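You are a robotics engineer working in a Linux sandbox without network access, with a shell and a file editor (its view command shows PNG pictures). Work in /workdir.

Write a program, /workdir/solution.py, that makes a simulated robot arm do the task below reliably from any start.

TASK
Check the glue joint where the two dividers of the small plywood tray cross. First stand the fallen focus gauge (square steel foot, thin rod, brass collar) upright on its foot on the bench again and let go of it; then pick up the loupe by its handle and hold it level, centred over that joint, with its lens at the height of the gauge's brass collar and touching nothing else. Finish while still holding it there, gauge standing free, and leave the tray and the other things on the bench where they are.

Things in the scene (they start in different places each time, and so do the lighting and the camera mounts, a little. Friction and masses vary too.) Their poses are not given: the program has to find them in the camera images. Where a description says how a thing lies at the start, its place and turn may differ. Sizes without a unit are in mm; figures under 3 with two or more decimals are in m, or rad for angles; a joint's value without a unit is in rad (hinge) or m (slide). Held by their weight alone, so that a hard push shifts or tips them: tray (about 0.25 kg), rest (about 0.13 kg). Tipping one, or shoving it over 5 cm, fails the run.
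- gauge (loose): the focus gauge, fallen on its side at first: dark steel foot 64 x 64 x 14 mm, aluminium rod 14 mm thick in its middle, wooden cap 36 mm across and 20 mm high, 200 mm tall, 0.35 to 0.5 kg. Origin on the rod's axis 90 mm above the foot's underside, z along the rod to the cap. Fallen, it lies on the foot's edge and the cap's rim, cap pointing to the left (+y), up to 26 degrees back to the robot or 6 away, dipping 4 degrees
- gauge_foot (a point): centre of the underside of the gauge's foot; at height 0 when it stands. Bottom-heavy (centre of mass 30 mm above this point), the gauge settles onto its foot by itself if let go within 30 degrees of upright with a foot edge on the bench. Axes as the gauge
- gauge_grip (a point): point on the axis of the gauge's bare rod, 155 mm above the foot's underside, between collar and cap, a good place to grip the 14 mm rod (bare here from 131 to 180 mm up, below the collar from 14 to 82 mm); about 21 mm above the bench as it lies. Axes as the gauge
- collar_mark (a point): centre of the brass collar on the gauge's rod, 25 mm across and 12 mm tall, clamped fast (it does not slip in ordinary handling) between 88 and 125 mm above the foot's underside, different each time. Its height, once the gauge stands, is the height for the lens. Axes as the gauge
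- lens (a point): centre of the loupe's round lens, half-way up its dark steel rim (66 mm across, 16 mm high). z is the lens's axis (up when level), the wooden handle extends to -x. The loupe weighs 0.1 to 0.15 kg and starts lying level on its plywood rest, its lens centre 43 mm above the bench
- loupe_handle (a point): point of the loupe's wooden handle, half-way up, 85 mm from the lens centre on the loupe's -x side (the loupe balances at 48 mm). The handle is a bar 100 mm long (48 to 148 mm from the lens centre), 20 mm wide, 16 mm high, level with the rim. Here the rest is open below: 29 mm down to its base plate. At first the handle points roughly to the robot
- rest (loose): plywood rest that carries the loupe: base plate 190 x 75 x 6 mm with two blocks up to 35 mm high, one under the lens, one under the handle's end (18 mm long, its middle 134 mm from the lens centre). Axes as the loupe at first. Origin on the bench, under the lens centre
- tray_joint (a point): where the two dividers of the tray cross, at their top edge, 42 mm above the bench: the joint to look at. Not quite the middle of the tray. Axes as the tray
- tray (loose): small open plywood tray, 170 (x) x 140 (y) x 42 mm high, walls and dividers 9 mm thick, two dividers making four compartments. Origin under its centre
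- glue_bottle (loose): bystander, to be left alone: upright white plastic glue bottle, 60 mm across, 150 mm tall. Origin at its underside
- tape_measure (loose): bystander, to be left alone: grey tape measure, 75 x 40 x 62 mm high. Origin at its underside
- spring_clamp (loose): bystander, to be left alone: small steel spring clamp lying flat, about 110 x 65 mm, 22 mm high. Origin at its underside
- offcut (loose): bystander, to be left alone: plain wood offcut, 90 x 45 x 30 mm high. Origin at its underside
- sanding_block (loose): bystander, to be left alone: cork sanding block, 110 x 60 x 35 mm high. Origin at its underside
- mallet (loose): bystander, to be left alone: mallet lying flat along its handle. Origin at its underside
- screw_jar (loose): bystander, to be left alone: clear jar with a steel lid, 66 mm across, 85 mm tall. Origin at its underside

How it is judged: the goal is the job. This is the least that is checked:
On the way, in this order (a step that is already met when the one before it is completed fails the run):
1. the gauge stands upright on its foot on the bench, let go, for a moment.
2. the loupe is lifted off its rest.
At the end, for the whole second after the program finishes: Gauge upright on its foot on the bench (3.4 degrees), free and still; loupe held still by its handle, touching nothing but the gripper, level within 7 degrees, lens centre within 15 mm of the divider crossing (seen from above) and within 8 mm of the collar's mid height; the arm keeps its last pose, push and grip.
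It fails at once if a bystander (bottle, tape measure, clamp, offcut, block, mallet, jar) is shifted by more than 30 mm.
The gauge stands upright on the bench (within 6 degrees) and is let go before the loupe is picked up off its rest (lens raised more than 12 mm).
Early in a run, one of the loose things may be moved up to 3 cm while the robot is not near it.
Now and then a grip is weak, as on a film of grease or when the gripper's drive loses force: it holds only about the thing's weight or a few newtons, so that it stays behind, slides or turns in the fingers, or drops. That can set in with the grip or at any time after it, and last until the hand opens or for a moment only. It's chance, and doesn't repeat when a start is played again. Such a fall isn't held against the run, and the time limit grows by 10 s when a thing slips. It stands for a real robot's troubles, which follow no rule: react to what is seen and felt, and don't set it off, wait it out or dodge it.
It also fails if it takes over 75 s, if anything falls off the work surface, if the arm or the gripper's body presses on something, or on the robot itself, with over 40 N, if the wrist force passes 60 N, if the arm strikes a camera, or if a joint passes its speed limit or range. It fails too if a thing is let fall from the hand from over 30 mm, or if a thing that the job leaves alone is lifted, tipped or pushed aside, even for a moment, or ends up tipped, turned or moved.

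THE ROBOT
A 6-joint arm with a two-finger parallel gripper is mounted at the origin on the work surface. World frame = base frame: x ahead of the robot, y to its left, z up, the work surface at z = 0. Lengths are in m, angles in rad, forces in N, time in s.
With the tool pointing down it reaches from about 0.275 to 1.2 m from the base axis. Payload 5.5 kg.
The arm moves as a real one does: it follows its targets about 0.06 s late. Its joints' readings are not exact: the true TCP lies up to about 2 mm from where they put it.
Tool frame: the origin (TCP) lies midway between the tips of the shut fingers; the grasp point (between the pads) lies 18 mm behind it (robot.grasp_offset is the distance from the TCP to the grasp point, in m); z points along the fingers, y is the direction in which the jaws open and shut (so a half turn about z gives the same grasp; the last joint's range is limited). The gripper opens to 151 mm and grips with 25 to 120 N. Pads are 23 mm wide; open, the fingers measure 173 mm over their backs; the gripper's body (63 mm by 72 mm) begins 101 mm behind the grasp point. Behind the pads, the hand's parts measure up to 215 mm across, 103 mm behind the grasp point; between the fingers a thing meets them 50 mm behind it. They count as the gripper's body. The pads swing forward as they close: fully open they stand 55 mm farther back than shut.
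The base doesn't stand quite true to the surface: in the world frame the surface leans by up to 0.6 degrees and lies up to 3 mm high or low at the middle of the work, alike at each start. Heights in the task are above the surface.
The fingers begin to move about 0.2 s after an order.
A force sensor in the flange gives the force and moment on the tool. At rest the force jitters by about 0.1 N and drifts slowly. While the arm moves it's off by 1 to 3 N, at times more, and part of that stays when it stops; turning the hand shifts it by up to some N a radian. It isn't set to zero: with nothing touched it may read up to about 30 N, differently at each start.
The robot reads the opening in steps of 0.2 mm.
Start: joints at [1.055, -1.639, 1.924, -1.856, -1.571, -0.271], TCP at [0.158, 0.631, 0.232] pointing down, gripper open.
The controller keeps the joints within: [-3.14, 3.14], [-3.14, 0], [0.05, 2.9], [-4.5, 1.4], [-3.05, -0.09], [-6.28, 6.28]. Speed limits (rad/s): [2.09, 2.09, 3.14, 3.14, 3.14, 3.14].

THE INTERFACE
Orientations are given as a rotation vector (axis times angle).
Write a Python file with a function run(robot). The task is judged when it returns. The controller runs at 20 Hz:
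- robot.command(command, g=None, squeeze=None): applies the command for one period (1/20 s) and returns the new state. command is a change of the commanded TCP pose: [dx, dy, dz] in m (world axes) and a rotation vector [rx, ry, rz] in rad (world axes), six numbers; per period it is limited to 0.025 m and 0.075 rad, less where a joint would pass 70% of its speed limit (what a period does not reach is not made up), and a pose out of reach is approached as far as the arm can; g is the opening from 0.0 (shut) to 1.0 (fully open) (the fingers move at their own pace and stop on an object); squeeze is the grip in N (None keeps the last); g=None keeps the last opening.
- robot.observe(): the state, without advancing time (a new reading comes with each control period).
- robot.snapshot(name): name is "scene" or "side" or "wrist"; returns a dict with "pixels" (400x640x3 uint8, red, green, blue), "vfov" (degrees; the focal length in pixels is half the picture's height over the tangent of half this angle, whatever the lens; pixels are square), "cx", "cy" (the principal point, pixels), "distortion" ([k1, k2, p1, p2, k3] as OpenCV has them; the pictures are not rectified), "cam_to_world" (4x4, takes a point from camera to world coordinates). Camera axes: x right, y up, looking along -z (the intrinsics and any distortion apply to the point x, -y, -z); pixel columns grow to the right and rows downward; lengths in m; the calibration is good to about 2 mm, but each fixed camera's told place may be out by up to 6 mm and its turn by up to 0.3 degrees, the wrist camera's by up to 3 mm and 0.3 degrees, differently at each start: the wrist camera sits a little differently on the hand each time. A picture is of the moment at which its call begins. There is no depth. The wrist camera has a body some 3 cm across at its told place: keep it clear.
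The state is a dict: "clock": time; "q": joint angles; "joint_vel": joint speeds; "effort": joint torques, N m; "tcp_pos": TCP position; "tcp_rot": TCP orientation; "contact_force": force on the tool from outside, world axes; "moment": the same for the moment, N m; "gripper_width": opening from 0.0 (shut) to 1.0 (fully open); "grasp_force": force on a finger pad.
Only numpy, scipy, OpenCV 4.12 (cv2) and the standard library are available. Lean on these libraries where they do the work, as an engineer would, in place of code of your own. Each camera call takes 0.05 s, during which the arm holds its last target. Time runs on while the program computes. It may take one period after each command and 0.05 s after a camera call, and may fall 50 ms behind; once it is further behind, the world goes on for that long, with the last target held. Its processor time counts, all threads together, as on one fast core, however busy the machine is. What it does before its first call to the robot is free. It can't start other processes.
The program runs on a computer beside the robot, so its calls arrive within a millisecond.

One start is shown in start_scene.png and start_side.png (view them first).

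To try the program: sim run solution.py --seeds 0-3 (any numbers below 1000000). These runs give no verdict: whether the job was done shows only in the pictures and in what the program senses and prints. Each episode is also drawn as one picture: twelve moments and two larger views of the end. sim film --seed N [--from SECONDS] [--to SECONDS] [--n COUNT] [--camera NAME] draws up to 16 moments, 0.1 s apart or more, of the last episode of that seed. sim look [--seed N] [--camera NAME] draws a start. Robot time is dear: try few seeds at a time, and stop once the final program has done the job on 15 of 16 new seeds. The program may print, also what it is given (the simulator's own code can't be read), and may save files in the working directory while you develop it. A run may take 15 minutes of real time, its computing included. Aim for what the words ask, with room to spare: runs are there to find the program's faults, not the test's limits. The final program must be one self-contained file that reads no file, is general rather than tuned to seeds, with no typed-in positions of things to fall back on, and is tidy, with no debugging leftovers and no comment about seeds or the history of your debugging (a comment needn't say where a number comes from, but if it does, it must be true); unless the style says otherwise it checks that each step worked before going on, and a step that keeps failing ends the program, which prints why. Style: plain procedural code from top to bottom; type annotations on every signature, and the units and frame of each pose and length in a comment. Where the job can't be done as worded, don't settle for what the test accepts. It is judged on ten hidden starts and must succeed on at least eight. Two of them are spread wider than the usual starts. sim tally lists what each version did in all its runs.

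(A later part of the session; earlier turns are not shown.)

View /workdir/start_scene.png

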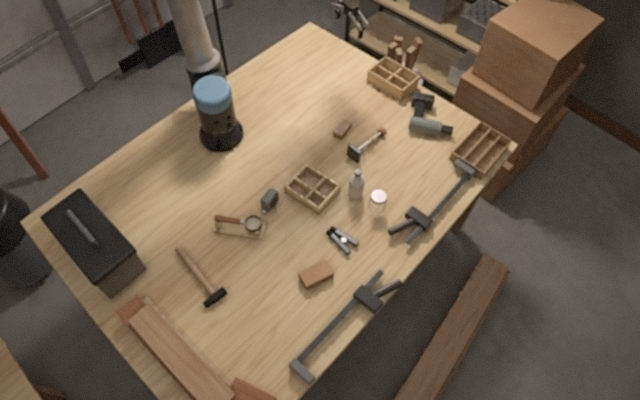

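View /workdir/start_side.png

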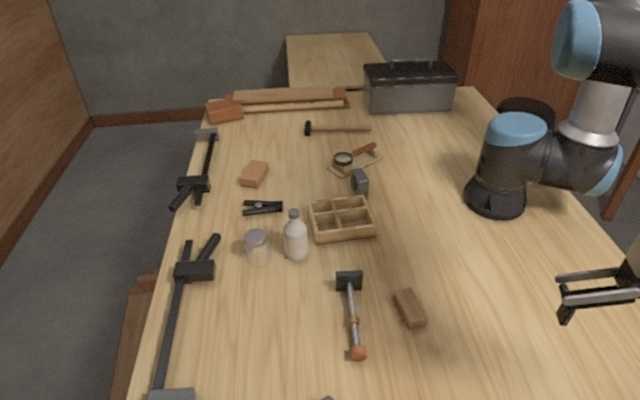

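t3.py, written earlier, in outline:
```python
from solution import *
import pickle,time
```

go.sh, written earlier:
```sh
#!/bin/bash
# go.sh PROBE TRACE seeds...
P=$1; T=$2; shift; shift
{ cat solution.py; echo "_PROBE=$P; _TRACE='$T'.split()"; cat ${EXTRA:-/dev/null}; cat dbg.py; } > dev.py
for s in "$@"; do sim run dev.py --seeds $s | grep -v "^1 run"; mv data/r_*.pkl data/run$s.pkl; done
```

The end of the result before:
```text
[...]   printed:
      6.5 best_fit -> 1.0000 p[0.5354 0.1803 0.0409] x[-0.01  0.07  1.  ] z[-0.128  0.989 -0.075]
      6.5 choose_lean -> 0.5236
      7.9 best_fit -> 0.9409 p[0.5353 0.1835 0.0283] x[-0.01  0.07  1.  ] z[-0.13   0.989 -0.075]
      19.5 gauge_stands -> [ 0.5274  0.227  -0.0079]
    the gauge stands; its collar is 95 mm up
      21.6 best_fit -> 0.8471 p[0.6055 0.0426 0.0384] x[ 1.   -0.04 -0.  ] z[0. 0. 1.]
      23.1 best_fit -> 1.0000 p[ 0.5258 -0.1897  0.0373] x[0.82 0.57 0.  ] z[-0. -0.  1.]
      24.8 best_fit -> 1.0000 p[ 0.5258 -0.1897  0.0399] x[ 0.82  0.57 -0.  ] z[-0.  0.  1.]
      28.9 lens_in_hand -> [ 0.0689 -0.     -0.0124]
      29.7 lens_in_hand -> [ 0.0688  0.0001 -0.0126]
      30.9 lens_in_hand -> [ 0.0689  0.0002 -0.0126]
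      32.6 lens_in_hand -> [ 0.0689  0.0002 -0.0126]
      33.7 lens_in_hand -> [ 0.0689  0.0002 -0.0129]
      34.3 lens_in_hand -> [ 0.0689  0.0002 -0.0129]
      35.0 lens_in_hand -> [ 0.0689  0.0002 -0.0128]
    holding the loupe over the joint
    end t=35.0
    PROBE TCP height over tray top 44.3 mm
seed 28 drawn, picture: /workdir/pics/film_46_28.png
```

```bash
cd /workdir; cat > t10.py <<'E'
from t3 import *
import sys
def tp(st):
    T=pose(st['tcp_pos']);T[:3,:3]=Rotation.from_rotvec(st['tcp_rot']).as_matrix();return T
rows=[]
for sd in sys.argv[1:]:
    L=pickle.load(open(f'data/run{sd}.pkl','rb'));sh=[x[2] for x in L['shots']];m=calibrate_mount(sh[2:4],tp(L['shots'][3][1]))
    vs=[make_view(s) for s in sh[:2]]+[make_view(s,m) for s in sh[2:4]];P=find_tall_things(vs).data[1:]
    a=sh[1]['pixels'];b=[x[2] for x in L['shots'] if x[0]=='side'][-1]['pixels']
    g=lambda x:cv2.cvtColor(x,cv2.COLOR_RGB2GRAY)
    d=np.dstack([g(a),g(a),g(b)])
    u=cv2.undistort(a,intrinsics(sh[1]),sh[1]['distortion'])[:,:,::-1].copy()
    for q,z in zip(project(vs[1],P),P[:,2]): u[int(np.clip(q[1],0,399)),int(np.clip(q[0],0,639))]=(0,255,0) if z<.11 else (0,0,255)
    rows.append(cv2.resize(np.hstack([d[90:390,170:480],u[90:390,170:480]]),None,fx=1.6,fy=1.6,interpolation=cv2.INTER_CUBIC))
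cv2.imwrite('m.png',np.vstack([np.hstack(rows[i:i+2]) for i in range(0,len(rows),2)]))
E
python3 t10.py 23 24 25 26 27 28
```

View /workdir/m.png

```bash
cd /workdir; sed -n '1,75p;430,900p' solution.py; awk 'length>120' solution.py
```

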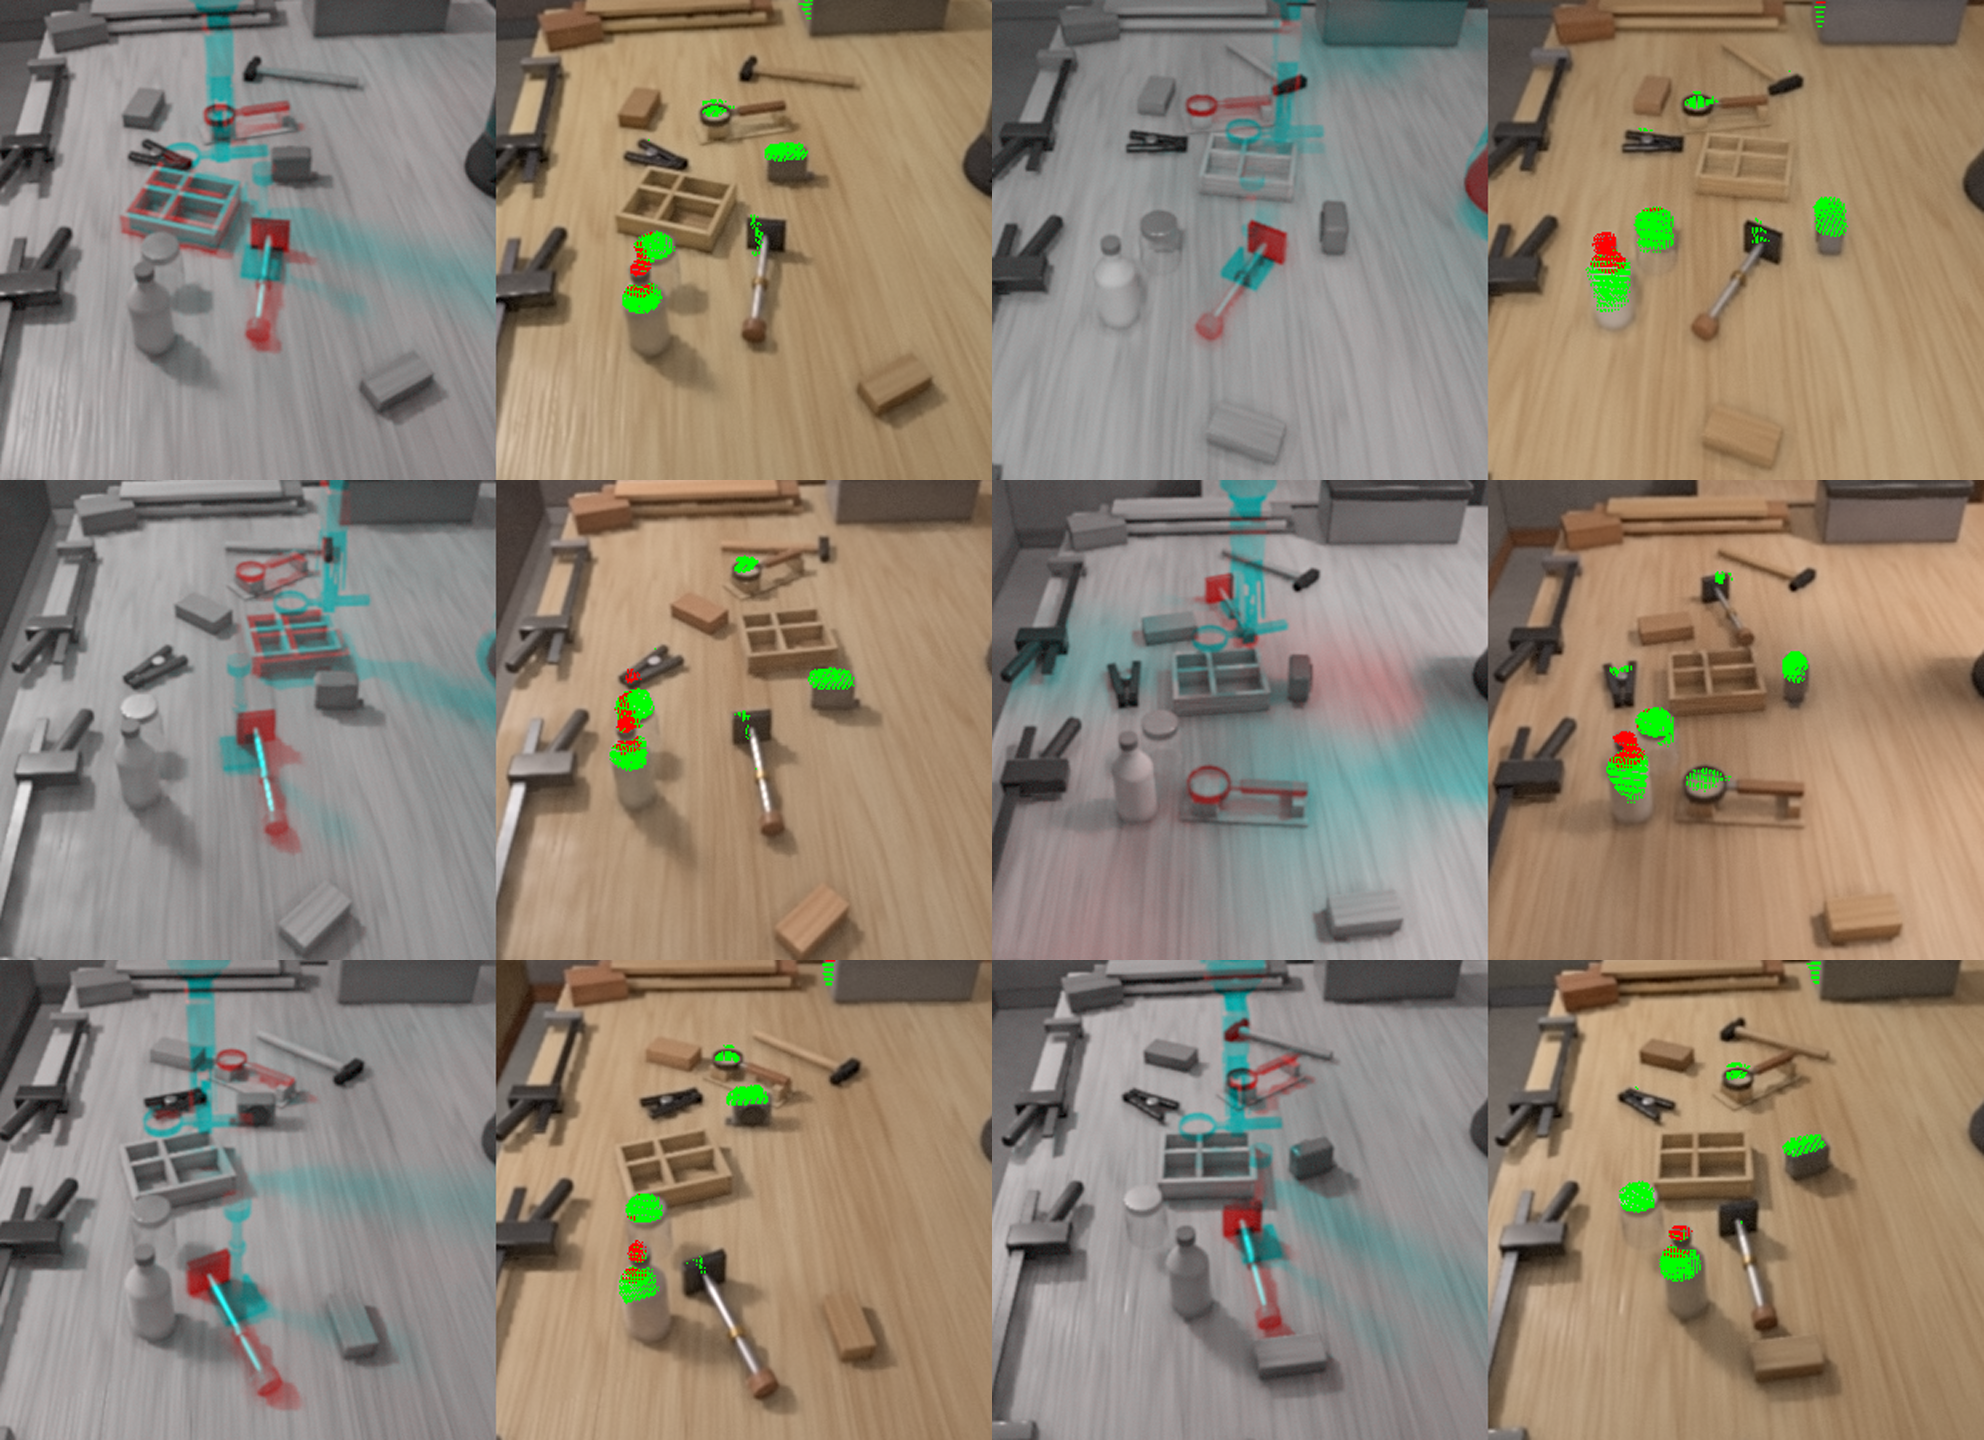

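```text
"""Stand the focus gauge on its foot, then hold the loupe over the tray's joint.

Units are m, rad, N and s unless a comment says otherwise. A pose is a 4x4 matrix
that takes a thing's own frame to the world (robot base) frame. Frames of things:
  gauge  origin at the centre of the foot's underside, z along the rod to the cap,
         x pointing up while it lies
  loupe  origin at the lens centre, z along the lens axis, handle along -x
  tray   origin in the middle of its top face, x along its long side, z up
  tool   origin at the TCP, z along the fingers, y across the jaws, camera on +x
"""
from typing import Any, NamedTuple

import cv2
import numpy as np
from scipy.ndimage import gaussian_filter1d
from scipy.optimize import least_squares
from scipy.spatial import cKDTree
from scipy.spatial.transform import Rotation, Slerp

Array = np.ndarray
Area = tuple[float, float, float, float]  # x min, y min, x max, y max; m, world

PERIOD = 0.05  # s, one control period
STROKE = 0.151  # m, full opening of the jaws
FINGER_FLEX = 0.00007  # m/N: the opening reads this much too low under load
EMPTY_GAP = 0.007  # m: jaws closer than this hold nothing
GIVE = 0.0002  # m per period for each N that a held thing is pressed down
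PAD_HALF = 0.0115  # m, half the width of a pad
ATTEMPTS = 4  # tries of a step before the program gives up

# The arm, m.
SHOULDER_HEIGHT = 0.181
WRIST_TO_TCP = 0.399  # from the wrist's second joint
WRIST_LINK = 0.120  # between the wrist's first and second joints
WRIST_ASIDE = 0.174  # of the wrist from the plane of the arm
WRIST_RADIUS = 0.075
TIGHTEST_FOLD = 0.20  # least distance allowed between shoulder and wrist
NEAREST_LOOK = 0.32  # least distance of the TCP from the base axis when looking down

WORK_AREA = (0.28, -0.60, 0.85, 0.60)  # m, world: the part of the bench that is searched
SURVEY_POINTS = ((0.57, 0.22, 0.40), (0.57, -0.22, 0.40))  # m, world: TCP while surveying
TRAVEL_HEIGHT = 0.24  # m, world z of the TCP: above everything, the standing gauge included
CARRY_HEIGHT = 0.19  # m, world z of the lens: above the bottle
CELL = 0.004  # m, cell size of the top-down maps

FOOT_HALF = 0.032  # m, half the side of the gauge's foot
GAUGE_DIP = np.radians(4.3)  # rad, slope of the lying gauge towards its cap
GAUGE_AXIS_HEIGHT = 0.033  # m above the bench: origin of the lying gauge
ROD_DEPTH = 0.012  # m, tool -z: how far behind the fingertips the rod is held
GAUGE_SQUEEZE = 42.0  # N: a harder grip shoots a slippery rod out against the bench
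HOVER = 0.006  # m, gap between foot and bench while the gauge is turned upright
TRAY_HEIGHT = 0.042  # m above the bench
LENS_ON_REST = 0.043  # m above the bench
HANDLE_GRIPS = (0.070, 0.090, 0.110)  # m, loupe -x: places to grip, the one nearest the balance point first
LOUPE_OPENING = 0.036  # m
LOUPE_SQUEEZE = 40.0  # N
SLIP_ALLOWED = 0.0045  # m: the lens may shift this far in the hand before the loupe is gripped anew

# Pixels of the wrist picture that the hand may cover with the jaws up to 60 mm open.
HAND_PIXELS = np.array([[245, 192], [385, 192], [420, 215], [450, 400], [130, 400], [190, 215]])

LIGHT, WARM, RED, SEEN = range(4)  # channels of View.cues


class StepFailed(Exception):
    """A step of the job keeps failing; the message says why."""


class View(NamedTuple):
    matrix: Array  # 3x4, world (m) to undistorted pixels
    eye: Array  # m, world: the camera's place
    cues: Array  # per pixel: brightness, warmth and redness relative to the bench, and 1 if usable


class Part(NamedTuple):
        slope = gaussian_filter1d(profile, 2, order=1)
        width = 18  # samples across a divider
        ridge = np.sqrt(np.maximum(slope[:-width], 0)) + np.sqrt(np.maximum(-slope[width:], 0))
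        joint[axis] = across[np.argmax(ridge) + width // 2]
    return joint


def find_tall_things(views: list[View]) -> cKDTree:
    """Points (m, world) 50 to 150 mm up that look grey or white from all sides: bottle, jar and tape."""
    points = [np.array([[0.0, 0.0, -1.0]])]  # one point far under the bench keeps the tree from being empty
    for height in np.arange(0.05, 0.151, 0.0125):
        maps = np.array([cv2.GaussianBlur(top_down(view, WORK_AREA, height), (0, 0), 1) for view in views])
        seen = maps[..., SEEN] > 0.9
        grey = maps[..., WARM] < -0.2
        j, i = np.nonzero(np.all(grey | ~seen, axis=0) & (seen.sum(axis=0) >= 3))
        points.append(np.c_[WORK_AREA[0] + i * CELL, WORK_AREA[1] + j * CELL, np.full(len(i), height)])
    return cKDTree(np.vstack(points))


def clutter(view: View, points: Array) -> Array:
    """For a two-dimensional array of points (m, world): 0 where bare bench shows, up to 1 where a thing does."""
    cues = sample(view, project(view, points))
    odd = np.max([-cues[..., LIGHT] / 0.5, np.abs(cues[..., WARM]) / 0.3, cues[..., RED] / 0.025], axis=0)
    return np.maximum(np.clip(2 * odd - 1, 0, 1), 1 - cues[..., SEEN])


# ---------------------------------------------------------------- motion

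def tool_pose(robot: Any) -> Array:
    """Pose of the tool as the arm reads it."""
    state = robot.observe()
    frame = pose(state["tcp_pos"])
    frame[:3, :3] = Rotation.from_rotvec(state["tcp_rot"]).as_matrix()
    return frame


def jaw_gap(robot: Any) -> float:
    """Gap between the pads (m)."""
    state = robot.observe()
    return state["gripper_width"] * STROKE + state["grasp_force"] * FINGER_FLEX


def wait(robot: Any, periods: int) -> Array:
    """Hold still; returns the mean force on the tool (N, world)."""
    return np.mean([robot.command(np.zeros(6))["contact_force"] for _ in range(periods)], axis=0)


def move(robot: Any, path: list[Array], speed: float = 0.4, turn: float = 1.0,
         guard: float = np.inf, holding: bool = False) -> bool:
    """Go from rest through tool poses at a speed (m/s) and turn rate (rad/s), and come to rest.

    Stops early and returns False if a force of more than guard (N) comes up against the motion.
    While holding something it also stops if the jaws fall shut, and it gives way upwards when
    the thing is pressed on the bench.
    """
    frames = np.array([tool_pose(robot)] + path)
    places, turns = frames[:, :3, 3], Rotation.from_matrix(frames[:, :3, :3])
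    spans = np.maximum(np.linalg.norm(np.diff(places, axis=0), axis=1) / speed,
                       (turns[1:] * turns[:-1].inv()).magnitude() / turn)
    times = np.r_[0, np.cumsum(spans + 1e-6)]
    progress = np.r_[0, np.cumsum(np.convolve(np.ones(int(times[-1] / PERIOD) + 1), np.hanning(9)[1:-1]))]
    progress = progress / progress[-1] * times[-1]
    places = np.stack([np.interp(progress, times, places[:, k]) for k in range(3)], -1)
    turns = Slerp(times, turns)(progress)
    steps = np.c_[np.diff(places, axis=0), (turns[1:] * turns[:-1].inv()).as_rotvec()]
    unloaded = wait(robot, 2) if guard < np.inf or holding else np.zeros(3)  # N, world
    give = np.zeros(6)
    for index, step in enumerate(steps):
        force = robot.command(step + give)["contact_force"]
        push = force - unloaded
        if np.linalg.norm(push) > guard and push @ step[:3] < 0:
            robot.command(-steps[max(0, index - 1):index + 1].sum(axis=0))
            wait(robot, 4)
            return False
        if holding:
            if jaw_gap(robot) < EMPTY_GAP:
                for share in (0.75, 0.5, 0.25, 0, 0, 0, 0):
                    robot.command(step * share)
                return False
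            unloaded[2] = min(unloaded[2] + 0.2, force[2])  # follows the sensor's drift
            give[2] = np.clip((push[2] - 6) * GIVE, 0, 0.004)
    wait(robot, 3)
    return True


def travel(robot: Any, goal: Array) -> None:
    """Go to a tool pose over the top of everything on the bench."""
    over = [moved(frame, (0, 0, max(0, TRAVEL_HEIGHT - frame[2, 3]))) for frame in (tool_pose(robot), goal)]
    for _ in range(2):
        move(robot, over + [goal])
        if np.abs(tool_pose(robot) - goal).max() < 0.004:
            return
        over = []
    raise StepFailed(f"the arm cannot reach {np.round(goal[:3, 3], 3)}")


def order_jaws(robot: Any, gap: float, squeeze: float | None = None) -> None:
    """Start the jaws towards a gap (m), with a grip (N)."""
    robot.command(np.zeros(6), g=gap / STROKE, squeeze=squeeze)


def set_jaws(robot: Any, gap: float, squeeze: float | None = None) -> float:
    """Move the jaws towards a gap (m) until they stop; returns the gap reached (m)."""
    order_jaws(robot, gap, squeeze)
    wait(robot, 5)
    for _ in range(20):
        before = jaw_gap(robot)
        wait(robot, 2)
        if abs(jaw_gap(robot) - before) < 0.0005:
            break
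    return jaw_gap(robot)


def look(robot: Any, scene: Scene) -> View:
    """A view from the wrist camera."""
    return make_view(robot.snapshot("wrist"), scene.mount)


def look_at(robot: Any, scene: Scene, point: Array, yaw: float, height: float = TRAVEL_HEIGHT) -> View:
    """Look down on a point (m, world), clear of the fingers, with the TCP at a height (m, world z)."""
    tool = hand_pose((point[0], point[1], height), yaw) @ pose((-0.075, 0, 0))
    tool[:2, 3] *= max(1, NEAREST_LOOK / np.linalg.norm(tool[:2, 3]))
    travel(robot, tool)
    return look(robot, scene)


def clearance(scene: Scene, tool: Array) -> float:
    """Room to spare (m) at a tool pose: of hand and wrist from the tall bystanders, and in the elbow's fold."""
    outer = transform(tool, (0, 0, -WRIST_TO_TCP))  # m, world: the wrist's second joint
    plane = pose(yaw=heading(outer) - np.arcsin(min(1, WRIST_ASIDE / np.linalg.norm(outer[:2]))))  # x along the arm
    link = np.cross(tool[:3, 2], plane[:3, 1])
    inner = outer - WRIST_LINK * link / np.linalg.norm(link)  # m, world: the wrist's first joint
    fold = np.hypot(inner @ plane[:3, 0], inner[2] - SHOULDER_HEIGHT) - TIGHTEST_FOLD
    wrist = scene.tall.query([inner, outer])[0].min() - WRIST_RADIUS
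    return float(min(fold, wrist, scene.tall.query(transform(tool, HAND_POINTS))[0].min()))


# ---------------------------------------------------------------- the survey

def survey(robot: Any) -> tuple[Scene, Array, Array, Array]:
    """Look over the bench: the scene, and rough heading frames of the gauge, the loupe and the tray."""
    fixed = [robot.snapshot(name) for name in ("scene", "side")]
    order_jaws(robot, 0.0)
    start = tool_pose(robot)
    rise = [moved(start, (0.03, -0.03, 0.08))]
    shots = []
    for point in SURVEY_POINTS:
        move(robot, rise + [hand_pose(point, 0.0)], speed=0.45)
        shots.append(robot.snapshot("wrist"))
        rise = []
    mount = calibrate_mount(shots, tool_pose(robot))
    wrist = [make_view(shot, mount) for shot in shots]
    views = [make_view(shot) for shot in fixed] + wrist
    return (
        Scene(mount, find_tall_things(views), wrist),
        search(views, GAUGE_TERMS, WORK_AREA, GAUGE_AXIS_HEIGHT, range(30, 151, 4))[1],
        search(views, LOUPE_TERMS, WORK_AREA, LENS_ON_REST, range(-84, 85, 6))[1],
        search(views, TRAY_TERMS, WORK_AREA, TRAY_HEIGHT, range(-90, 90, 5))[1],
    )


# ---------------------------------------------------------------- the gauge

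def locate_gauge(robot: Any, scene: Scene, rough: Array) -> tuple[Array, View]:
    """Pose of the lying gauge near a rough heading frame, and the view from above it."""
    for _ in range(ATTEMPTS):
        view = look_at(robot, scene, transform(rough, (0.01, 0, 0)), heading(-rough[:, 0]))
        middle = search([view], GAUGE_TERMS, around(rough[:3, 3], 0.12), GAUGE_AXIS_HEIGHT, range(15, 166, 3))[1]
        quality, gauge = fit_lying_gauge([view], lying_gauge(middle))
        if quality > 0.7 and abs(transform(np.linalg.inv(rough), middle[:3, 3])[0]) < 0.03:
            return gauge, view
        if quality < 0.5:  # not in this view: look wider
            view = look_at(robot, scene, rough[:3, 3], heading(-rough[:, 0]), 0.45)
            middle = search([view], GAUGE_TERMS, around(rough[:3, 3], 0.25), GAUGE_AXIS_HEIGHT, range(15, 166, 4))[1]
        rough = middle
    raise StepFailed("the fallen gauge is not to be seen")


def choose_stand(view: View, gauge: Array) -> Array:
    """Place (m, world) for the foot's centre, reached from where it lies over bare bench only."""
    ground = pose(gauge[:3, 3] - (0, 0, GAUGE_AXIS_HEIGHT), heading(gauge[:, 2]))  # x towards the cap
    cells = lattice(range(-80, 161, 4), range(-80, 81, 4), [0]).reshape(61, 41, 3)  # m, ground frame
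    covered = np.zeros(view.cues.shape[:2], np.uint8)
    for part in GAUGE_PARTS:
        pixels = project(view, transform(gauge, part.corners))
        cv2.fillConvexPoly(covered, cv2.convexHull(np.rint(pixels).astype(np.int32)), 1)
    cues = view.cues.copy()
    cues[cv2.dilate(covered, np.ones((7, 7))) > 0] = (0, 0, 0, 1)
    things = clutter(view._replace(cues=cues), transform(ground, cells + (0, 0, 0.015)))

    def cost(place: Array) -> float:
        swept = np.zeros(things.shape, bool)
        for share in np.linspace(0, 1, 6):
            half = np.array([0.007 + share * (FOOT_HALF - 0.007), FOOT_HALF]) + share * 0.012
            swept |= np.all(np.abs(cells[..., :2] - (1 - share) * np.array([0.007, 0]) - share * place) <= half, axis=-1)
        return things[swept].sum() + 200 * np.linalg.norm(place - (0.05, 0))

    return transform(ground, np.r_[min(lattice(range(-30, 101, 10), range(-30, 31, 10)), key=cost), 0])


def gauge_grasp(gauge: Array, collar: float, lean: float) -> Array:
    """Tool pose on the bare rod between collar (m, gauge z) and cap, leaning over the cap by lean (rad)."""
    slant = lean + GAUGE_DIP
    lowest = collar + 0.006 + ROD_DEPTH * np.sin(slant) + PAD_HALF * np.cos(slant)  # m, gauge z
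    highest = 0.180 - (PAD_HALF + 0.017 * np.sin(slant)) / np.cos(slant)
    grip = max((lowest + highest) / 2, highest - 0.007)
    return hand_pose(transform(gauge, (0, 0, grip)), heading(-gauge[:, 2]), lean) @ pose((0, 0, ROD_DEPTH))


def raising_path(gauge: Array, grasp: Array, stand: Array) -> list[Array]:
    """Tool poses that turn the gauge upright about its foot's lower edge, just clear of the bench, to over stand."""
    yaw = heading(gauge[:, 2])
    edge = pose((-FOOT_HALF, 0, 0))  # gauge frame
    first = (gauge @ edge)[:3, 3]
    last = transform(pose(stand, yaw), (FOOT_HALF, 0, 0))
    in_hand = np.linalg.inv(gauge @ edge) @ grasp
    path = []
    for angle in np.linspace(-GAUGE_DIP, np.pi / 2, 20)[1:]:
        place = first + (last - first) * np.sin(max(angle, 0)) + (0, 0, HOVER * min(1, (angle + GAUGE_DIP) / 0.4))
        path.append(pose(place, yaw + np.pi, angle - np.pi / 2) @ in_hand)
    return path


def choose_lean(scene: Scene, gauge: Array, collar: float, stand: Array) -> float:
    """Lean of the hand (rad) that keeps it clear of the tall bystanders, from grasp to retreat."""
    def merit(lean: float) -> float:
        grasp = gauge_grasp(gauge, collar, lean)
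        path = [grasp] + raising_path(gauge, grasp, stand)[1::2]
        return min(0.03, *(clearance(scene, tool) for tool in path)) - 0.02 * abs(lean - np.radians(30))

    return max(np.radians([15, 20, 25, 30, 35, 38]), key=merit)


def gauge_stands(robot: Any, scene: Scene, stand: Array, yaw: float) -> Array | None:
    """Place (m, world) of the gauge if its cap is seen right above its foot near stand, else None."""
    view = look_at(robot, scene, transform(pose(stand, yaw), (-0.01, 0.1, 0)), yaw, 0.28)
    middle = round(np.degrees(yaw))
    score, rough = search([view], STANDING_TERMS, around(stand, 0.08), stand[2], range(middle - 45, middle + 45, 6))
    quality, gauge = fit([view], FOOT_AND_CAP, rough, pitch=0.02, roll=0.02)
    return gauge[:3, 3] if score > 0.6 and quality > 0.5 and tilt(gauge) < np.radians(3.4) else None


def grip_rod(robot: Any, grasp: Array) -> bool:
    """Come down to the grasp (tool pose) and close the jaws; False if they are not on the rod."""
    move(robot, [grasp @ pose((0, 0, -0.045))], speed=0.2)
    move(robot, [grasp], speed=0.04, guard=7)
    if np.abs(tool_pose(robot) - grasp).max() > 0.006:
        return False
    return 0.010 < set_jaws(robot, 0.0, GAUGE_SQUEEZE) < 0.018


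def raise_gauge(robot: Any, gauge: Array, stand: Array) -> bool:
    """Turn the gripped gauge upright and lower it until it meets the bench at stand (m, world); False if it fell."""
    grasp = tool_pose(robot)
    path = raising_path(gauge, grasp, stand)
    if move(robot, path, speed=0.12, turn=0.5, guard=30, holding=True):
        move(robot, [moved(path[-1], (0, 0, -HOVER - 0.008))], speed=0.01, guard=6)
        return True
    if jaw_gap(robot) > EMPTY_GAP:  # it has caught on something: lay it back
        reached = np.argmin([np.abs(tool - tool_pose(robot)).max() for tool in path])
        move(robot, path[:reached][::-1] + [grasp], speed=0.08, turn=0.4, guard=30, holding=True)
    return False


def stand_gauge(robot: Any, scene: Scene, rough: Array) -> tuple[Array, float, float]:
    """Stand the gauge up: its place (m, world), the collar's height on it (m), the bench's z there (m, world)."""
    opening = 0.028  # m: little, because other things may lie close beside the rod
    for _ in range(ATTEMPTS):
        order_jaws(robot, opening)
        gauge, overhead = locate_gauge(robot, scene, rough)
        rough = pose(transform(gauge, (0, 0, 0.09)), heading(gauge[:, 2]))
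        collar = find_collar(overhead, gauge)
        stand = choose_stand(overhead, gauge)
        lean = choose_lean(scene, gauge, collar, stand)

        # A second view, from just above the grasp, gives the depth.
        above = moved(gauge_grasp(gauge, collar, lean), (0, 0, 0.09)) @ pose((0, 0, -0.03))
        move(robot, [moved(above, (0, 0, 0.06)), above])
        quality, gauge = fit_lying_gauge([overhead, look(robot, scene)], gauge)
        stand[2] = gauge[2, 3] - GAUGE_AXIS_HEIGHT
        if quality < 0.7:
            print("the two views of the gauge disagree")
            continue
        collar = find_collar(overhead, gauge)

        if not grip_rod(robot, gauge_grasp(gauge, collar, lean)):
            print("the jaws are not on the rod")
            opening = 0.022
        elif not raise_gauge(robot, gauge, stand):
            print("lost the gauge while raising it")
        high = tool_pose(robot)[2, 3] > 0.1  # from here the gauge can settle on its foot
        set_jaws(robot, 0.058 if high else max(opening, jaw_gap(robot) + 0.005))
        clear = tool_pose(robot) @ pose((0, 0, -0.06))
        move(robot, [clear, moved(clear, (0, 0, 0.04))], speed=0.2)
        if high:
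            place = gauge_stands(robot, scene, stand, heading(-gauge[:, 2]))
            if place is not None:
                return place, collar, stand[2]
            print("the gauge does not stand")
    raise StepFailed("the gauge could not be stood up")


# ---------------------------------------------------------------- the tray and the loupe

def locate_tray(robot: Any, scene: Scene, rough: Array) -> tuple[Array, View]:
    """Pose of the tray near a rough pose, and the view from above it."""
    for _ in range(ATTEMPTS):
        view = look_at(robot, scene, rough[:3, 3], 0.0)
        yaw = round(np.degrees(heading(rough[:, 0])))
        rough = search([view], TRAY_TERMS, around(rough[:3, 3], 0.06), TRAY_HEIGHT, range(yaw - 30, yaw + 31, 3))[1]
        guesses = [moved(rough, shift) for shift in lattice([-2, 2], [-2, 2], [0])]
        quality, tray = best_fit([view], TRAY_WALLS, guesses)
        if quality > 0.6:
            return tray, view
    raise StepFailed("the tray is not to be seen")


def locate_loupe(robot: Any, scene: Scene, rough: Array, on_rest: bool) -> Array | None:
    """Pose of the loupe near a rough pose, on its rest or wherever it came to lie; None if it is not seen."""
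    if on_rest:
        look_height, reach, heights, pitch = TRAVEL_HEIGHT, 0.13, [LENS_ON_REST], 0.003
    else:
        look_height, reach, heights, pitch = 0.36, 0.3, [0.008, 0.045], 0.1
    tilts = [np.eye(4)] if on_rest else [pose(pitch=angle) for angle in (0, 0.3, -0.3)]
    for ahead in (0.0, 0.15, -0.15):
        middle = transform(rough, (-0.05, 0, 0)) + (ahead, 0, 0)
        view = look_at(robot, scene, middle, heading(rough[:, 0]) if on_rest else 0.0, look_height)
        found = [search([view], LOUPE_TERMS, around(middle, reach), z, range(-180, 180, 5))[1] for z in heights]
        quality, loupe = best_fit([view], LOUPE_PARTS, [frame @ turn for frame in found for turn in tilts], pitch)
        if quality < 0.7:
            continue

        # Two closer views, from either side, give its height and pitch. Any roll is taken out by the flat pads.
        views = [look_at(robot, scene, transform(loupe, (-0.05, side, 0)), heading(loupe[:, 0]))
                 for side in (-0.07, 0.07)]
        sight = (view.eye - loupe[:3, 3]) / (view.eye[2] - loupe[2, 3])
        level = pose(loupe[:3, 3], heading(loupe[:, 0]))
        guesses = [moved(level, sight * rise) @ turn for rise in (0, -0.015, 0.015) for turn in tilts]
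        quality, loupe = best_fit(views, LOUPE_PARTS, guesses, pitch)
        if quality > 0.75:
            return loupe
    return None


def pick_loupe(robot: Any, scene: Scene, loupe: Array, on_rest: bool) -> bool:
    """Close the jaws on the loupe's handle; False if they are not on it."""
    depth = 0.014 if on_rest else 0.006  # m, fingertips below the middle of the handle
    grasps = [loupe @ pose((-grip, 0, -depth), roll=np.pi) for grip in HANDLE_GRIPS]
    grasp = max(grasps, key=lambda tool: min(clearance(scene, tool), 0.01))
    near = grasp @ pose((0, 0, -depth - 0.015))
    travel(robot, moved(near, (0, 0, 0.04)))
    if move(robot, [near], speed=0.1, guard=10):
        move(robot, [grasp], speed=0.03, guard=6)
    if np.abs(tool_pose(robot) - grasp).max() > depth:
        return False
    return 0.016 < set_jaws(robot, 0.0, LOUPE_SQUEEZE) < 0.025


def lens_in_hand(robot: Any, scene: Scene, held: Array) -> Array | None:
    """The lens centre (m, tool frame) as seen near the held pose (tool frame); None if it is not there."""
    tool = tool_pose(robot)
    quality, loupe = fit([look(robot, scene)], HELD_LENS, tool @ held)
    return transform(np.linalg.inv(tool), loupe[:3, 3]) if quality > 0.6 else None


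def holding_yaw(scene: Scene, lens: Array, held: Array) -> float:
    """Heading (rad) of the loupe (held: tool frame) at lens (m, world) that keeps clear of the tall things."""
    def merit(yaw: float) -> float:
        handle = transform(pose(lens, yaw), lattice(range(-150, -40, 20), [-10, 10], [0]))
        tool = pose(lens, yaw) @ np.linalg.inv(held)
        return min(0.04, scene.tall.query(handle)[0].min(), clearance(scene, tool)) - 0.01 * abs(yaw)

    return max(np.radians(range(-60, 61, 15)), key=merit)


def carry_loupe(robot: Any, scene: Scene, loupe: Array, lens: Array) -> bool:
    """Carry the gripped loupe from its pose to lie level at lens (m, world); False as soon as it slips."""
    held = np.linalg.inv(tool_pose(robot)) @ loupe  # tool frame
    reference = lens_in_hand(robot, scene, held)
    if reference is None or np.linalg.norm(reference - held[:3, 3]) > 0.009:
        return False
    held[:2, 3] = reference[:2]  # the jaws have centred it
    goal = pose(lens, holding_yaw(scene, lens, held))
    too_tall = scene.tall.data[scene.tall.data[:, 2] > CARRY_HEIGHT - 0.025]
    route = np.linspace(loupe[:2, 3], lens[:2], 12)
    height = TRAVEL_HEIGHT if np.any(np.linalg.norm(route[:, None] - too_tall[:, :2], axis=-1) < 0.17) else CARRY_HEIGHT
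    over = [moved(frame, (0, 0, height - frame[2, 3])) for frame in (loupe, goal)]

    # It is checked at every stop, and twice more at the goal; a slight shift in the fingers is allowed for.
    shift = np.zeros(3)  # m, tool frame
    for stop, speed in zip([moved(loupe, (0, 0, 0.02))] + over + [goal] * 3, (0.08, 0.25, 0.25, 0.2, 0.05, 0.05)):
        if not move(robot, [stop @ np.linalg.inv(moved(held, shift))], speed, guard=20, holding=True):
            return False
        seen = lens_in_hand(robot, scene, held)
        if seen is None or np.linalg.norm(seen - reference) > SLIP_ALLOWED:
            return False
        if robot.observe()["grasp_force"] < LOUPE_SQUEEZE / 2:
            return False
        shift = seen - reference
    return True


def choose_lay_down(robot: Any, scene: Scene) -> Array:
    """Heading frame (world, at z = 0) of a bare patch of bench near the hand, for the loupe's grip point."""
    patch = lattice(range(-110, 161, 15), range(-60, 61, 12), [10])  # m, heading frame
    frames = [pose((x, y, 0), yaw) for x, y in lattice(range(340, 741, 40), range(-480, 481, 40))
              for yaw in np.radians([-70, -35, 0, 35, 70])]
    points = np.array([transform(frame, patch) for frame in frames])
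    things = np.min([clutter(view, points) for view in scene.views], axis=0).sum(axis=1)
    crowded = scene.tall.query(points[:, ::7] + (0, 0, 0.07))[0].min(axis=1) < 0.04
    distance = np.linalg.norm((points.mean(axis=1) - tool_pose(robot)[:3, 3])[:, :2], axis=1)
    return frames[int(np.argmin(things + 100 * crowded + 5 * distance))]


def put_down(robot: Any, scene: Scene, grasp: Array, bench: float) -> None:
    """Set down a loupe that slipped but is still in the jaws, gripped at grasp; bench is its z (m, world)."""
    here = tool_pose(robot)
    if np.linalg.norm((here - grasp)[:3, 3]) < 0.03:
        move(robot, [grasp], speed=0.04, guard=6)
        return
    patch = moved(choose_lay_down(robot, scene), (0, 0, bench))
    start, end = (hand_pose(transform(patch, point), heading(patch[:, 0])) for point in ((0.05, 0, 0.13), (0, 0, 0.004)))
    over = [moved(frame, (0, 0, TRAVEL_HEIGHT - frame[2, 3])) for frame in (here, start)]
    if move(robot, over + [start], speed=0.3, holding=True):
        # With the grip eased, a drooping lens meets the bench and turns level as the hand sinks and draws back.
        order_jaws(robot, jaw_gap(robot) - 0.002)
        move(robot, [end], speed=0.07, guard=18, holding=True)


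def hold_loupe(robot: Any, scene: Scene, rough: Array, tray: Array, collar: float, gauge_bench: float) -> None:
    """Hold the loupe over the tray's joint, collar (m) above the bench, whose z at the gauge is gauge_bench (m)."""
    order_jaws(robot, LOUPE_OPENING)
    tray, view = locate_tray(robot, scene, tray)
    joint = find_joint(view, tray)  # m, tray frame
    benches = [gauge_bench, tray[2, 3] - TRAY_HEIGHT]  # m, world z
    for attempt in range(ATTEMPTS):
        on_rest = attempt == 0
        if not on_rest:
            tray = locate_tray(robot, scene, tray)[0]
        loupe = locate_loupe(robot, scene, rough, on_rest)
        if loupe is None:
            print("the loupe is not to be seen")
            continue
        if on_rest:
            benches.append(loupe[2, 3] - LENS_ON_REST)
        bench = float(np.mean(benches))
        rough = loupe
        if pick_loupe(robot, scene, loupe, on_rest):
            grasp = tool_pose(robot)
            if carry_loupe(robot, scene, loupe, np.r_[transform(tray, joint)[:2], bench + collar]):
                return
            print("the loupe slipped")
            if jaw_gap(robot) > EMPTY_GAP:
                put_down(robot, scene, grasp, bench)
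            rough = tool_pose(robot) @ np.linalg.inv(grasp) @ loupe
        else:
            print("the jaws are not on the handle")
        set_jaws(robot, LOUPE_OPENING)
        move(robot, [tool_pose(robot) @ pose((0, 0, -0.03))], speed=0.15)
    raise StepFailed("the loupe could not be held over the joint")


def run(robot: Any) -> None:
    """Do the job, or print why it could not be done."""
    try:
        scene, gauge, loupe, tray = survey(robot)
        place, collar, bench = stand_gauge(robot, scene, gauge)
        print(f"the gauge stands; its collar is {collar * 1000:.0f} mm up")
        standing = place + lattice([-15, 15], [-15, 15], range(0, 201, 10))
        scene = scene._replace(tall=cKDTree(np.vstack([scene.tall.data, standing])))
        hold_loupe(robot, scene, loupe, tray, collar, bench)
            swept |= np.all(np.abs(cells[..., :2] - (1 - share) * np.array([0.007, 0]) - share * place) <= half, axis=-1)
    start, end = (hand_pose(transform(patch, point), heading(patch[:, 0])) for point in ((0.05, 0, 0.13), (0, 0, 0.004)))
```

```bash
cd /workdir; python3 - <<'E'
s=open('solution.py').read()
def rep(a,b,n=1):
    global s
    assert s.count(a)==n,(s.count(a),a); s=s.replace(a,b)
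rep('''"""Points (m, world) 50 to 150 mm up that look grey or white from all sides: bottle, jar and tape."""''','''"""Points (m, world), 50 to 150 mm up, in or under what looks grey from all sides: bottle, jar and tape."""''')
rep('''    for height in np.arange(0.05, 0.151, 0.0125):''','''    filled = False
    for height in np.linspace(0.15, 0.05, 9):''')
rep('''        j, i = np.nonzero(np.all(grey | ~seen, axis=0) & (seen.sum(axis=0) >= 3))''','''        filled = filled | (np.all(grey | ~seen, axis=0) & (seen.sum(axis=0) >= 3))
        j, i = np.nonzero(filled)''')
rep('''            swept |= np.all(np.abs(cells[..., :2] - (1 - share) * np.array([0.007, 0]) - share * place) <= half, axis=-1)''','''            centre = (1 - share) * np.array([0.007, 0]) + share * place
            swept |= np.all(np.abs(cells[..., :2] - centre) <= half, axis=-1)''')
rep('''    def cost(place: Array) -> float:
''','''    def cost(place: Array) -> float:
        """Clutter under the foot's shadow as it grows from its side to its square at place (m, ground frame)."""
''')
rep('''[1::2]
''','''[1::2]
        path.append(path[-1] @ pose((0, 0, -RETREAT)))
''')
rep("clear = tool_pose(robot) @ pose((0, 0, -0.06))","clear = tool_pose(robot) @ pose((0, 0, -RETREAT))")
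rep("TRAY_HEIGHT = ","RETREAT = 0.06  # m, tool -z: how far the hand draws back from the gauge\nTRAY_HEIGHT = ")
a=s.index("    view = look_at(robot, scene, transform(pose(stand, yaw), (-0.01");b=s.index("def grip_rod")
s=s[:a]+'''    yaws = range(round(np.degrees(yaw)) - 45, round(np.degrees(yaw)) + 45, 6)
    for side in (0.1, -0.1):  # m: from straight above, the cap would hide the foot
        view = look_at(robot, scene, transform(pose(stand, yaw), (-0.01, side, 0)), yaw, 0.28)
        score, rough = search([view], STANDING_TERMS, around(stand, 0.1), stand[2], yaws)
        quality, gauge = fit([view], FOOT_AND_CAP, rough, pitch=0.02, roll=0.02)
        if score > 0.55 and quality > 0.5 and tilt(gauge) < np.radians(3.4):
            return gauge[:3, 3]
    return None


'''+s[b:]
rep('''"""Place (m, world) of the gauge if its cap is seen right above its foot near stand, else None."""''','''"""Place (m, world) of the gauge if it is seen upright near stand (m, world), turned by about yaw (rad)."""''')
rep('''rough: Array, on_rest: bool) -> Array | None:
    """Pose of the loupe near a rough pose, on its rest or wherever it came to lie; None if it is not seen."""''','''likely: list[Array], on_rest: bool) -> Array | None:
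    """Pose of the loupe near one of its likely poses, on its rest or wherever it came to lie; None if not seen."""''')
rep('''    for ahead in (0.0, 0.15, -0.15):
        middle = transform(rough, (-0.05, 0, 0)) + (ahead, 0, 0)''','''    for rough in likely + [moved(likely[0], (ahead, 0, 0)) for ahead in (0.15, -0.15)]:
        middle = transform(rough, (-0.05, 0, 0))''')
rep('''        if not move(robot, [stop @ np.linalg.inv(moved(held, shift))], speed, guard=20, holding=True):''','''        target = stop @ np.linalg.inv(moved(held, shift))
        if not move(robot, [target], speed, guard=20, holding=True):''')
rep('''        shift = seen - reference
    return True''','''        shift = seen - reference
    return bool(np.abs(tool_pose(robot) - target).max() < 0.004)''')
rep('''    start, end = (hand_pose(transform(patch, point), heading(patch[:, 0])) for point in ((0.05, 0, 0.13), (0, 0, 0.004)))''','''    start = patch @ hand_pose((0.05, 0, 0.13), 0.0)
    end = patch @ hand_pose((0, 0, 0.004), 0.0)''')
rep('''    for attempt in range(ATTEMPTS):''','''    likely = [rough]
    for attempt in range(ATTEMPTS):''')
rep("locate_loupe(robot, scene, rough, on_rest)","locate_loupe(robot, scene, likely, on_rest)")
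rep("        rough = loupe\n","        likely = [loupe]\n")
rep('''            if jaw_gap(robot) > EMPTY_GAP:
                put_down(robot, scene, grasp, bench)
            rough = tool_pose(robot) @ np.linalg.inv(grasp) @ loupe
''','''            held = np.linalg.inv(grasp) @ loupe  # tool frame
            likely.insert(0, tool_pose(robot) @ held)
            if jaw_gap(robot) > EMPTY_GAP:
                put_down(robot, scene, grasp, bench)
                likely.insert(0, tool_pose(robot) @ held)
''')
rep("set_jaws(robot, LOUPE_OPENING)\n","set_jaws(robot, max(LOUPE_OPENING, jaw_gap(robot) + 0.005))\n")
rep('''        if not on_rest:
            tray = locate_tray''','''        if not on_rest:  # a fall may have shifted the tray
            order_jaws(robot, LOUPE_OPENING)
            tray = locate_tray''')
rep('''that takes a thing's own frame to the world (robot base) frame. Frames of things:''','''that takes a thing's own frame to the world (robot base) frame. A heading frame is a
level pose (z up) whose x axis shows which way a thing points. Frames of things:''')
rep('''    """Look over the bench: the scene, and rough heading frames of the gauge, the loupe and the tray."""''','''    """Look over the bench: the scene, and rough heading frames (world) of the gauge, the loupe and the tray."""''')
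open('solution.py','w').write(s)
E
awk 'length>120' solution.py; python3 -m pyflakes solution.py 2>&1 | head
cat > t11.py <<'E'
from t3 import *
import glob
def tp(st):
    T=pose(st['tcp_pos']);T[:3,:3]=Rotation.from_rotvec(st['tcp_rot']).as_matrix();return T
for f in sorted(glob.glob('data/run*.pkl')):
    L=pickle.load(open(f,'rb'));sh=[x[2] for x in L['shots']];m=calibrate_mount(sh[2:4],tp(L['shots'][3][1]))
    vs=[make_view(s) for s in sh[:2]]+[make_view(s,m) for s in sh[2:4]];o=''
    find_tall_things(vs)
    for T,h,y in ((GAUGE_TERMS,.033,range(30,151,4)),(LOUPE_TERMS,.043,range(-84,85,6)),(TRAY_TERMS,.042,range(-90,90,5))):
        s,F=search(vs,T,WORK_AREA,h,y);x0,y0=F[:2,3];A=WORK_AREA
        r=[a for a in ((A[0],A[1],A[2],y0-.06),(A[0],y0+.06,A[2],A[3]),(A[0],A[1],x0-.06,A[3]),(x0+.06,A[1],A[2],A[3])) if a[2]-a[0]>.01]
        o+=' %.2f/%.2f'%(s,max(search(vs,T,a,h,y)[0] for a in r))
    print(f,m,o)
E
python3 t11.py
(echo "_FAULTS=[(42,1.4,30),(40,3.2,30)]"; cat inj.py) > x.py; EXTRA=x.py ./go.sh 0 "best_fit choose_lean move gauge_stands" 29 | cut -c1-120
```

```text
data/run0.pkl [-0.0001 -0.0029  0.    ]  0.89/0.55 0.85/0.40 1.02/0.68
data/run1.pkl [ 0.0028 -0.0023  0.    ]  0.78/0.44 0.83/0.36 1.04/0.80
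data/run10.pkl [ 0.0026 -0.0023  0.    ]  0.75/0.41 0.78/0.34 0.90/0.60
data/run12.pkl [ 0.0014 -0.0007  0.    ]  0.70/0.50 0.91/0.38 1.01/0.85
data/run17.pkl [0.001  0.0002 0.    ]  0.83/0.43 0.86/0.52 0.99/0.73
data/run19.pkl [ 0.0025 -0.0014  0.    ]  0.88/0.48 0.84/0.39 0.94/0.75
data/run21.pkl [ 0.0001 -0.0002  0.    ]  0.86/0.45 0.75/0.41 0.94/0.72
data/run22.pkl [-0.0001 -0.0016  0.    ]  0.82/0.42 0.83/0.39 1.00/0.74
data/run23.pkl [ 0.0003 -0.0025  0.    ]  0.92/0.41 0.86/0.40 1.00/0.68
data/run24.pkl [0.0029 0.0016 0.    ]  0.85/0.42 0.91/0.46 1.02/0.71
data/run25.pkl [ 0.0031 -0.002   0.    ]  0.87/0.40 0.87/0.47 0.90/0.83
data/run26.pkl [ 0.0015 -0.0038  0.    ]  0.61/0.39 0.87/0.39 1.02/0.77
data/run27.pkl [-0.0014 -0.0002  0.    ]  0.78/0.47 0.87/0.46 0.99/0.76
data/run28.pkl [0.0019 0.0008 0.    ]  0.78/0.43 0.72/0.42 0.88/0.80
data/run3.pkl [ 0.0005 -0.0011  0.    ]  0.87/0.47 0.91/0.46 0.99/0.73
data/run8.pkl [ 0.0014 -0.002   0.    ]  0.75/0.48 0.77/0.39 0.94/0.67
seed 29: ran (61.81 s, 2.91 s of it while the program computed)
  peaks (forces smoothed over 0.04 s; joint_speed as a share of its limit): {'wrist_N': 9.45, 'joint_speed': 0.51}
  printed:
      6.6 best_fit -> 0.9675 p[0.6265 0.184  0.0304] x[0.01 0.07 1.  ] z[ 0.125  0.989 -0.075]
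      6.7 choose_lean -> 0.5236
      8.2 best_fit -> 0.9735 p[0.6263 0.1842 0.0305] x[0.01 0.07 1.  ] z[ 0.126  0.989 -0.075]
      INJECT at 12.2
      13.3 move -> False
    lost the gauge while raising it
      16.9 gauge_stands -> None
    the gauge does not stand
      18.0 best_fit -> 0.9915 p[0.6192 0.2249 0.0333] x[0.01 0.07 1.  ] z[ 0.124  0.989 -0.075]
      18.7 best_fit -> 0.9437 p[0.6189 0.2247 0.0313] x[0.01 0.07 1.  ] z[ 0.125  0.989 -0.075]
      18.7 choose_lean -> 0.5236
      20.1 best_fit -> 0.9633 p[0.6192 0.2246 0.0291] x[0.01 0.07 1.  ] z[ 0.122  0.99  -0.075]
      28.0 move -> False
      31.5 gauge_stands -> [ 0.6144  0.273  -0.0057]
    the gauge stands; its collar is 119 mm up
      33.8 best_fit -> 0.8776 p[ 0.5738 -0.0924  0.0396] x[ 0.8 -0.6  0. ] z[-0.  0.  1.]
      35.0 best_fit -> 1.0000 p[ 0.496  -0.2629  0.0378] x[ 0.87  0.49 -0.  ] z[ 0. -0.  1.]
      36.8 best_fit -> 1.0000 p[ 0.4959 -0.2628  0.0416] x[ 0.87  0.49 -0.  ] z[ 0. -0.  1.]
    the loupe slipped
      INJECT at 43.5
      44.7 move -> False
      47.2 best_fit -> 0.8805 p[ 0.5739 -0.0922  0.0396] x[ 0.8 -0.6  0. ] z[-0.  0.  1.]
      48.7 best_fit -> 1.0000 p[ 0.4659 -0.2573  0.0141] x[ 1.   -0.06  0.05] z[-0.053  0.004  0.999]
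      50.8 best_fit -> 0.9961 p[ 0.4647 -0.2574  0.032 ] x[ 0.99 -0.06  0.14] z[-0.137  0.008  0.991]
    holding the loupe over the joint
    end t=60.4
seed 29 drawn, picture: /workdir/pics/film_47_29.png
```

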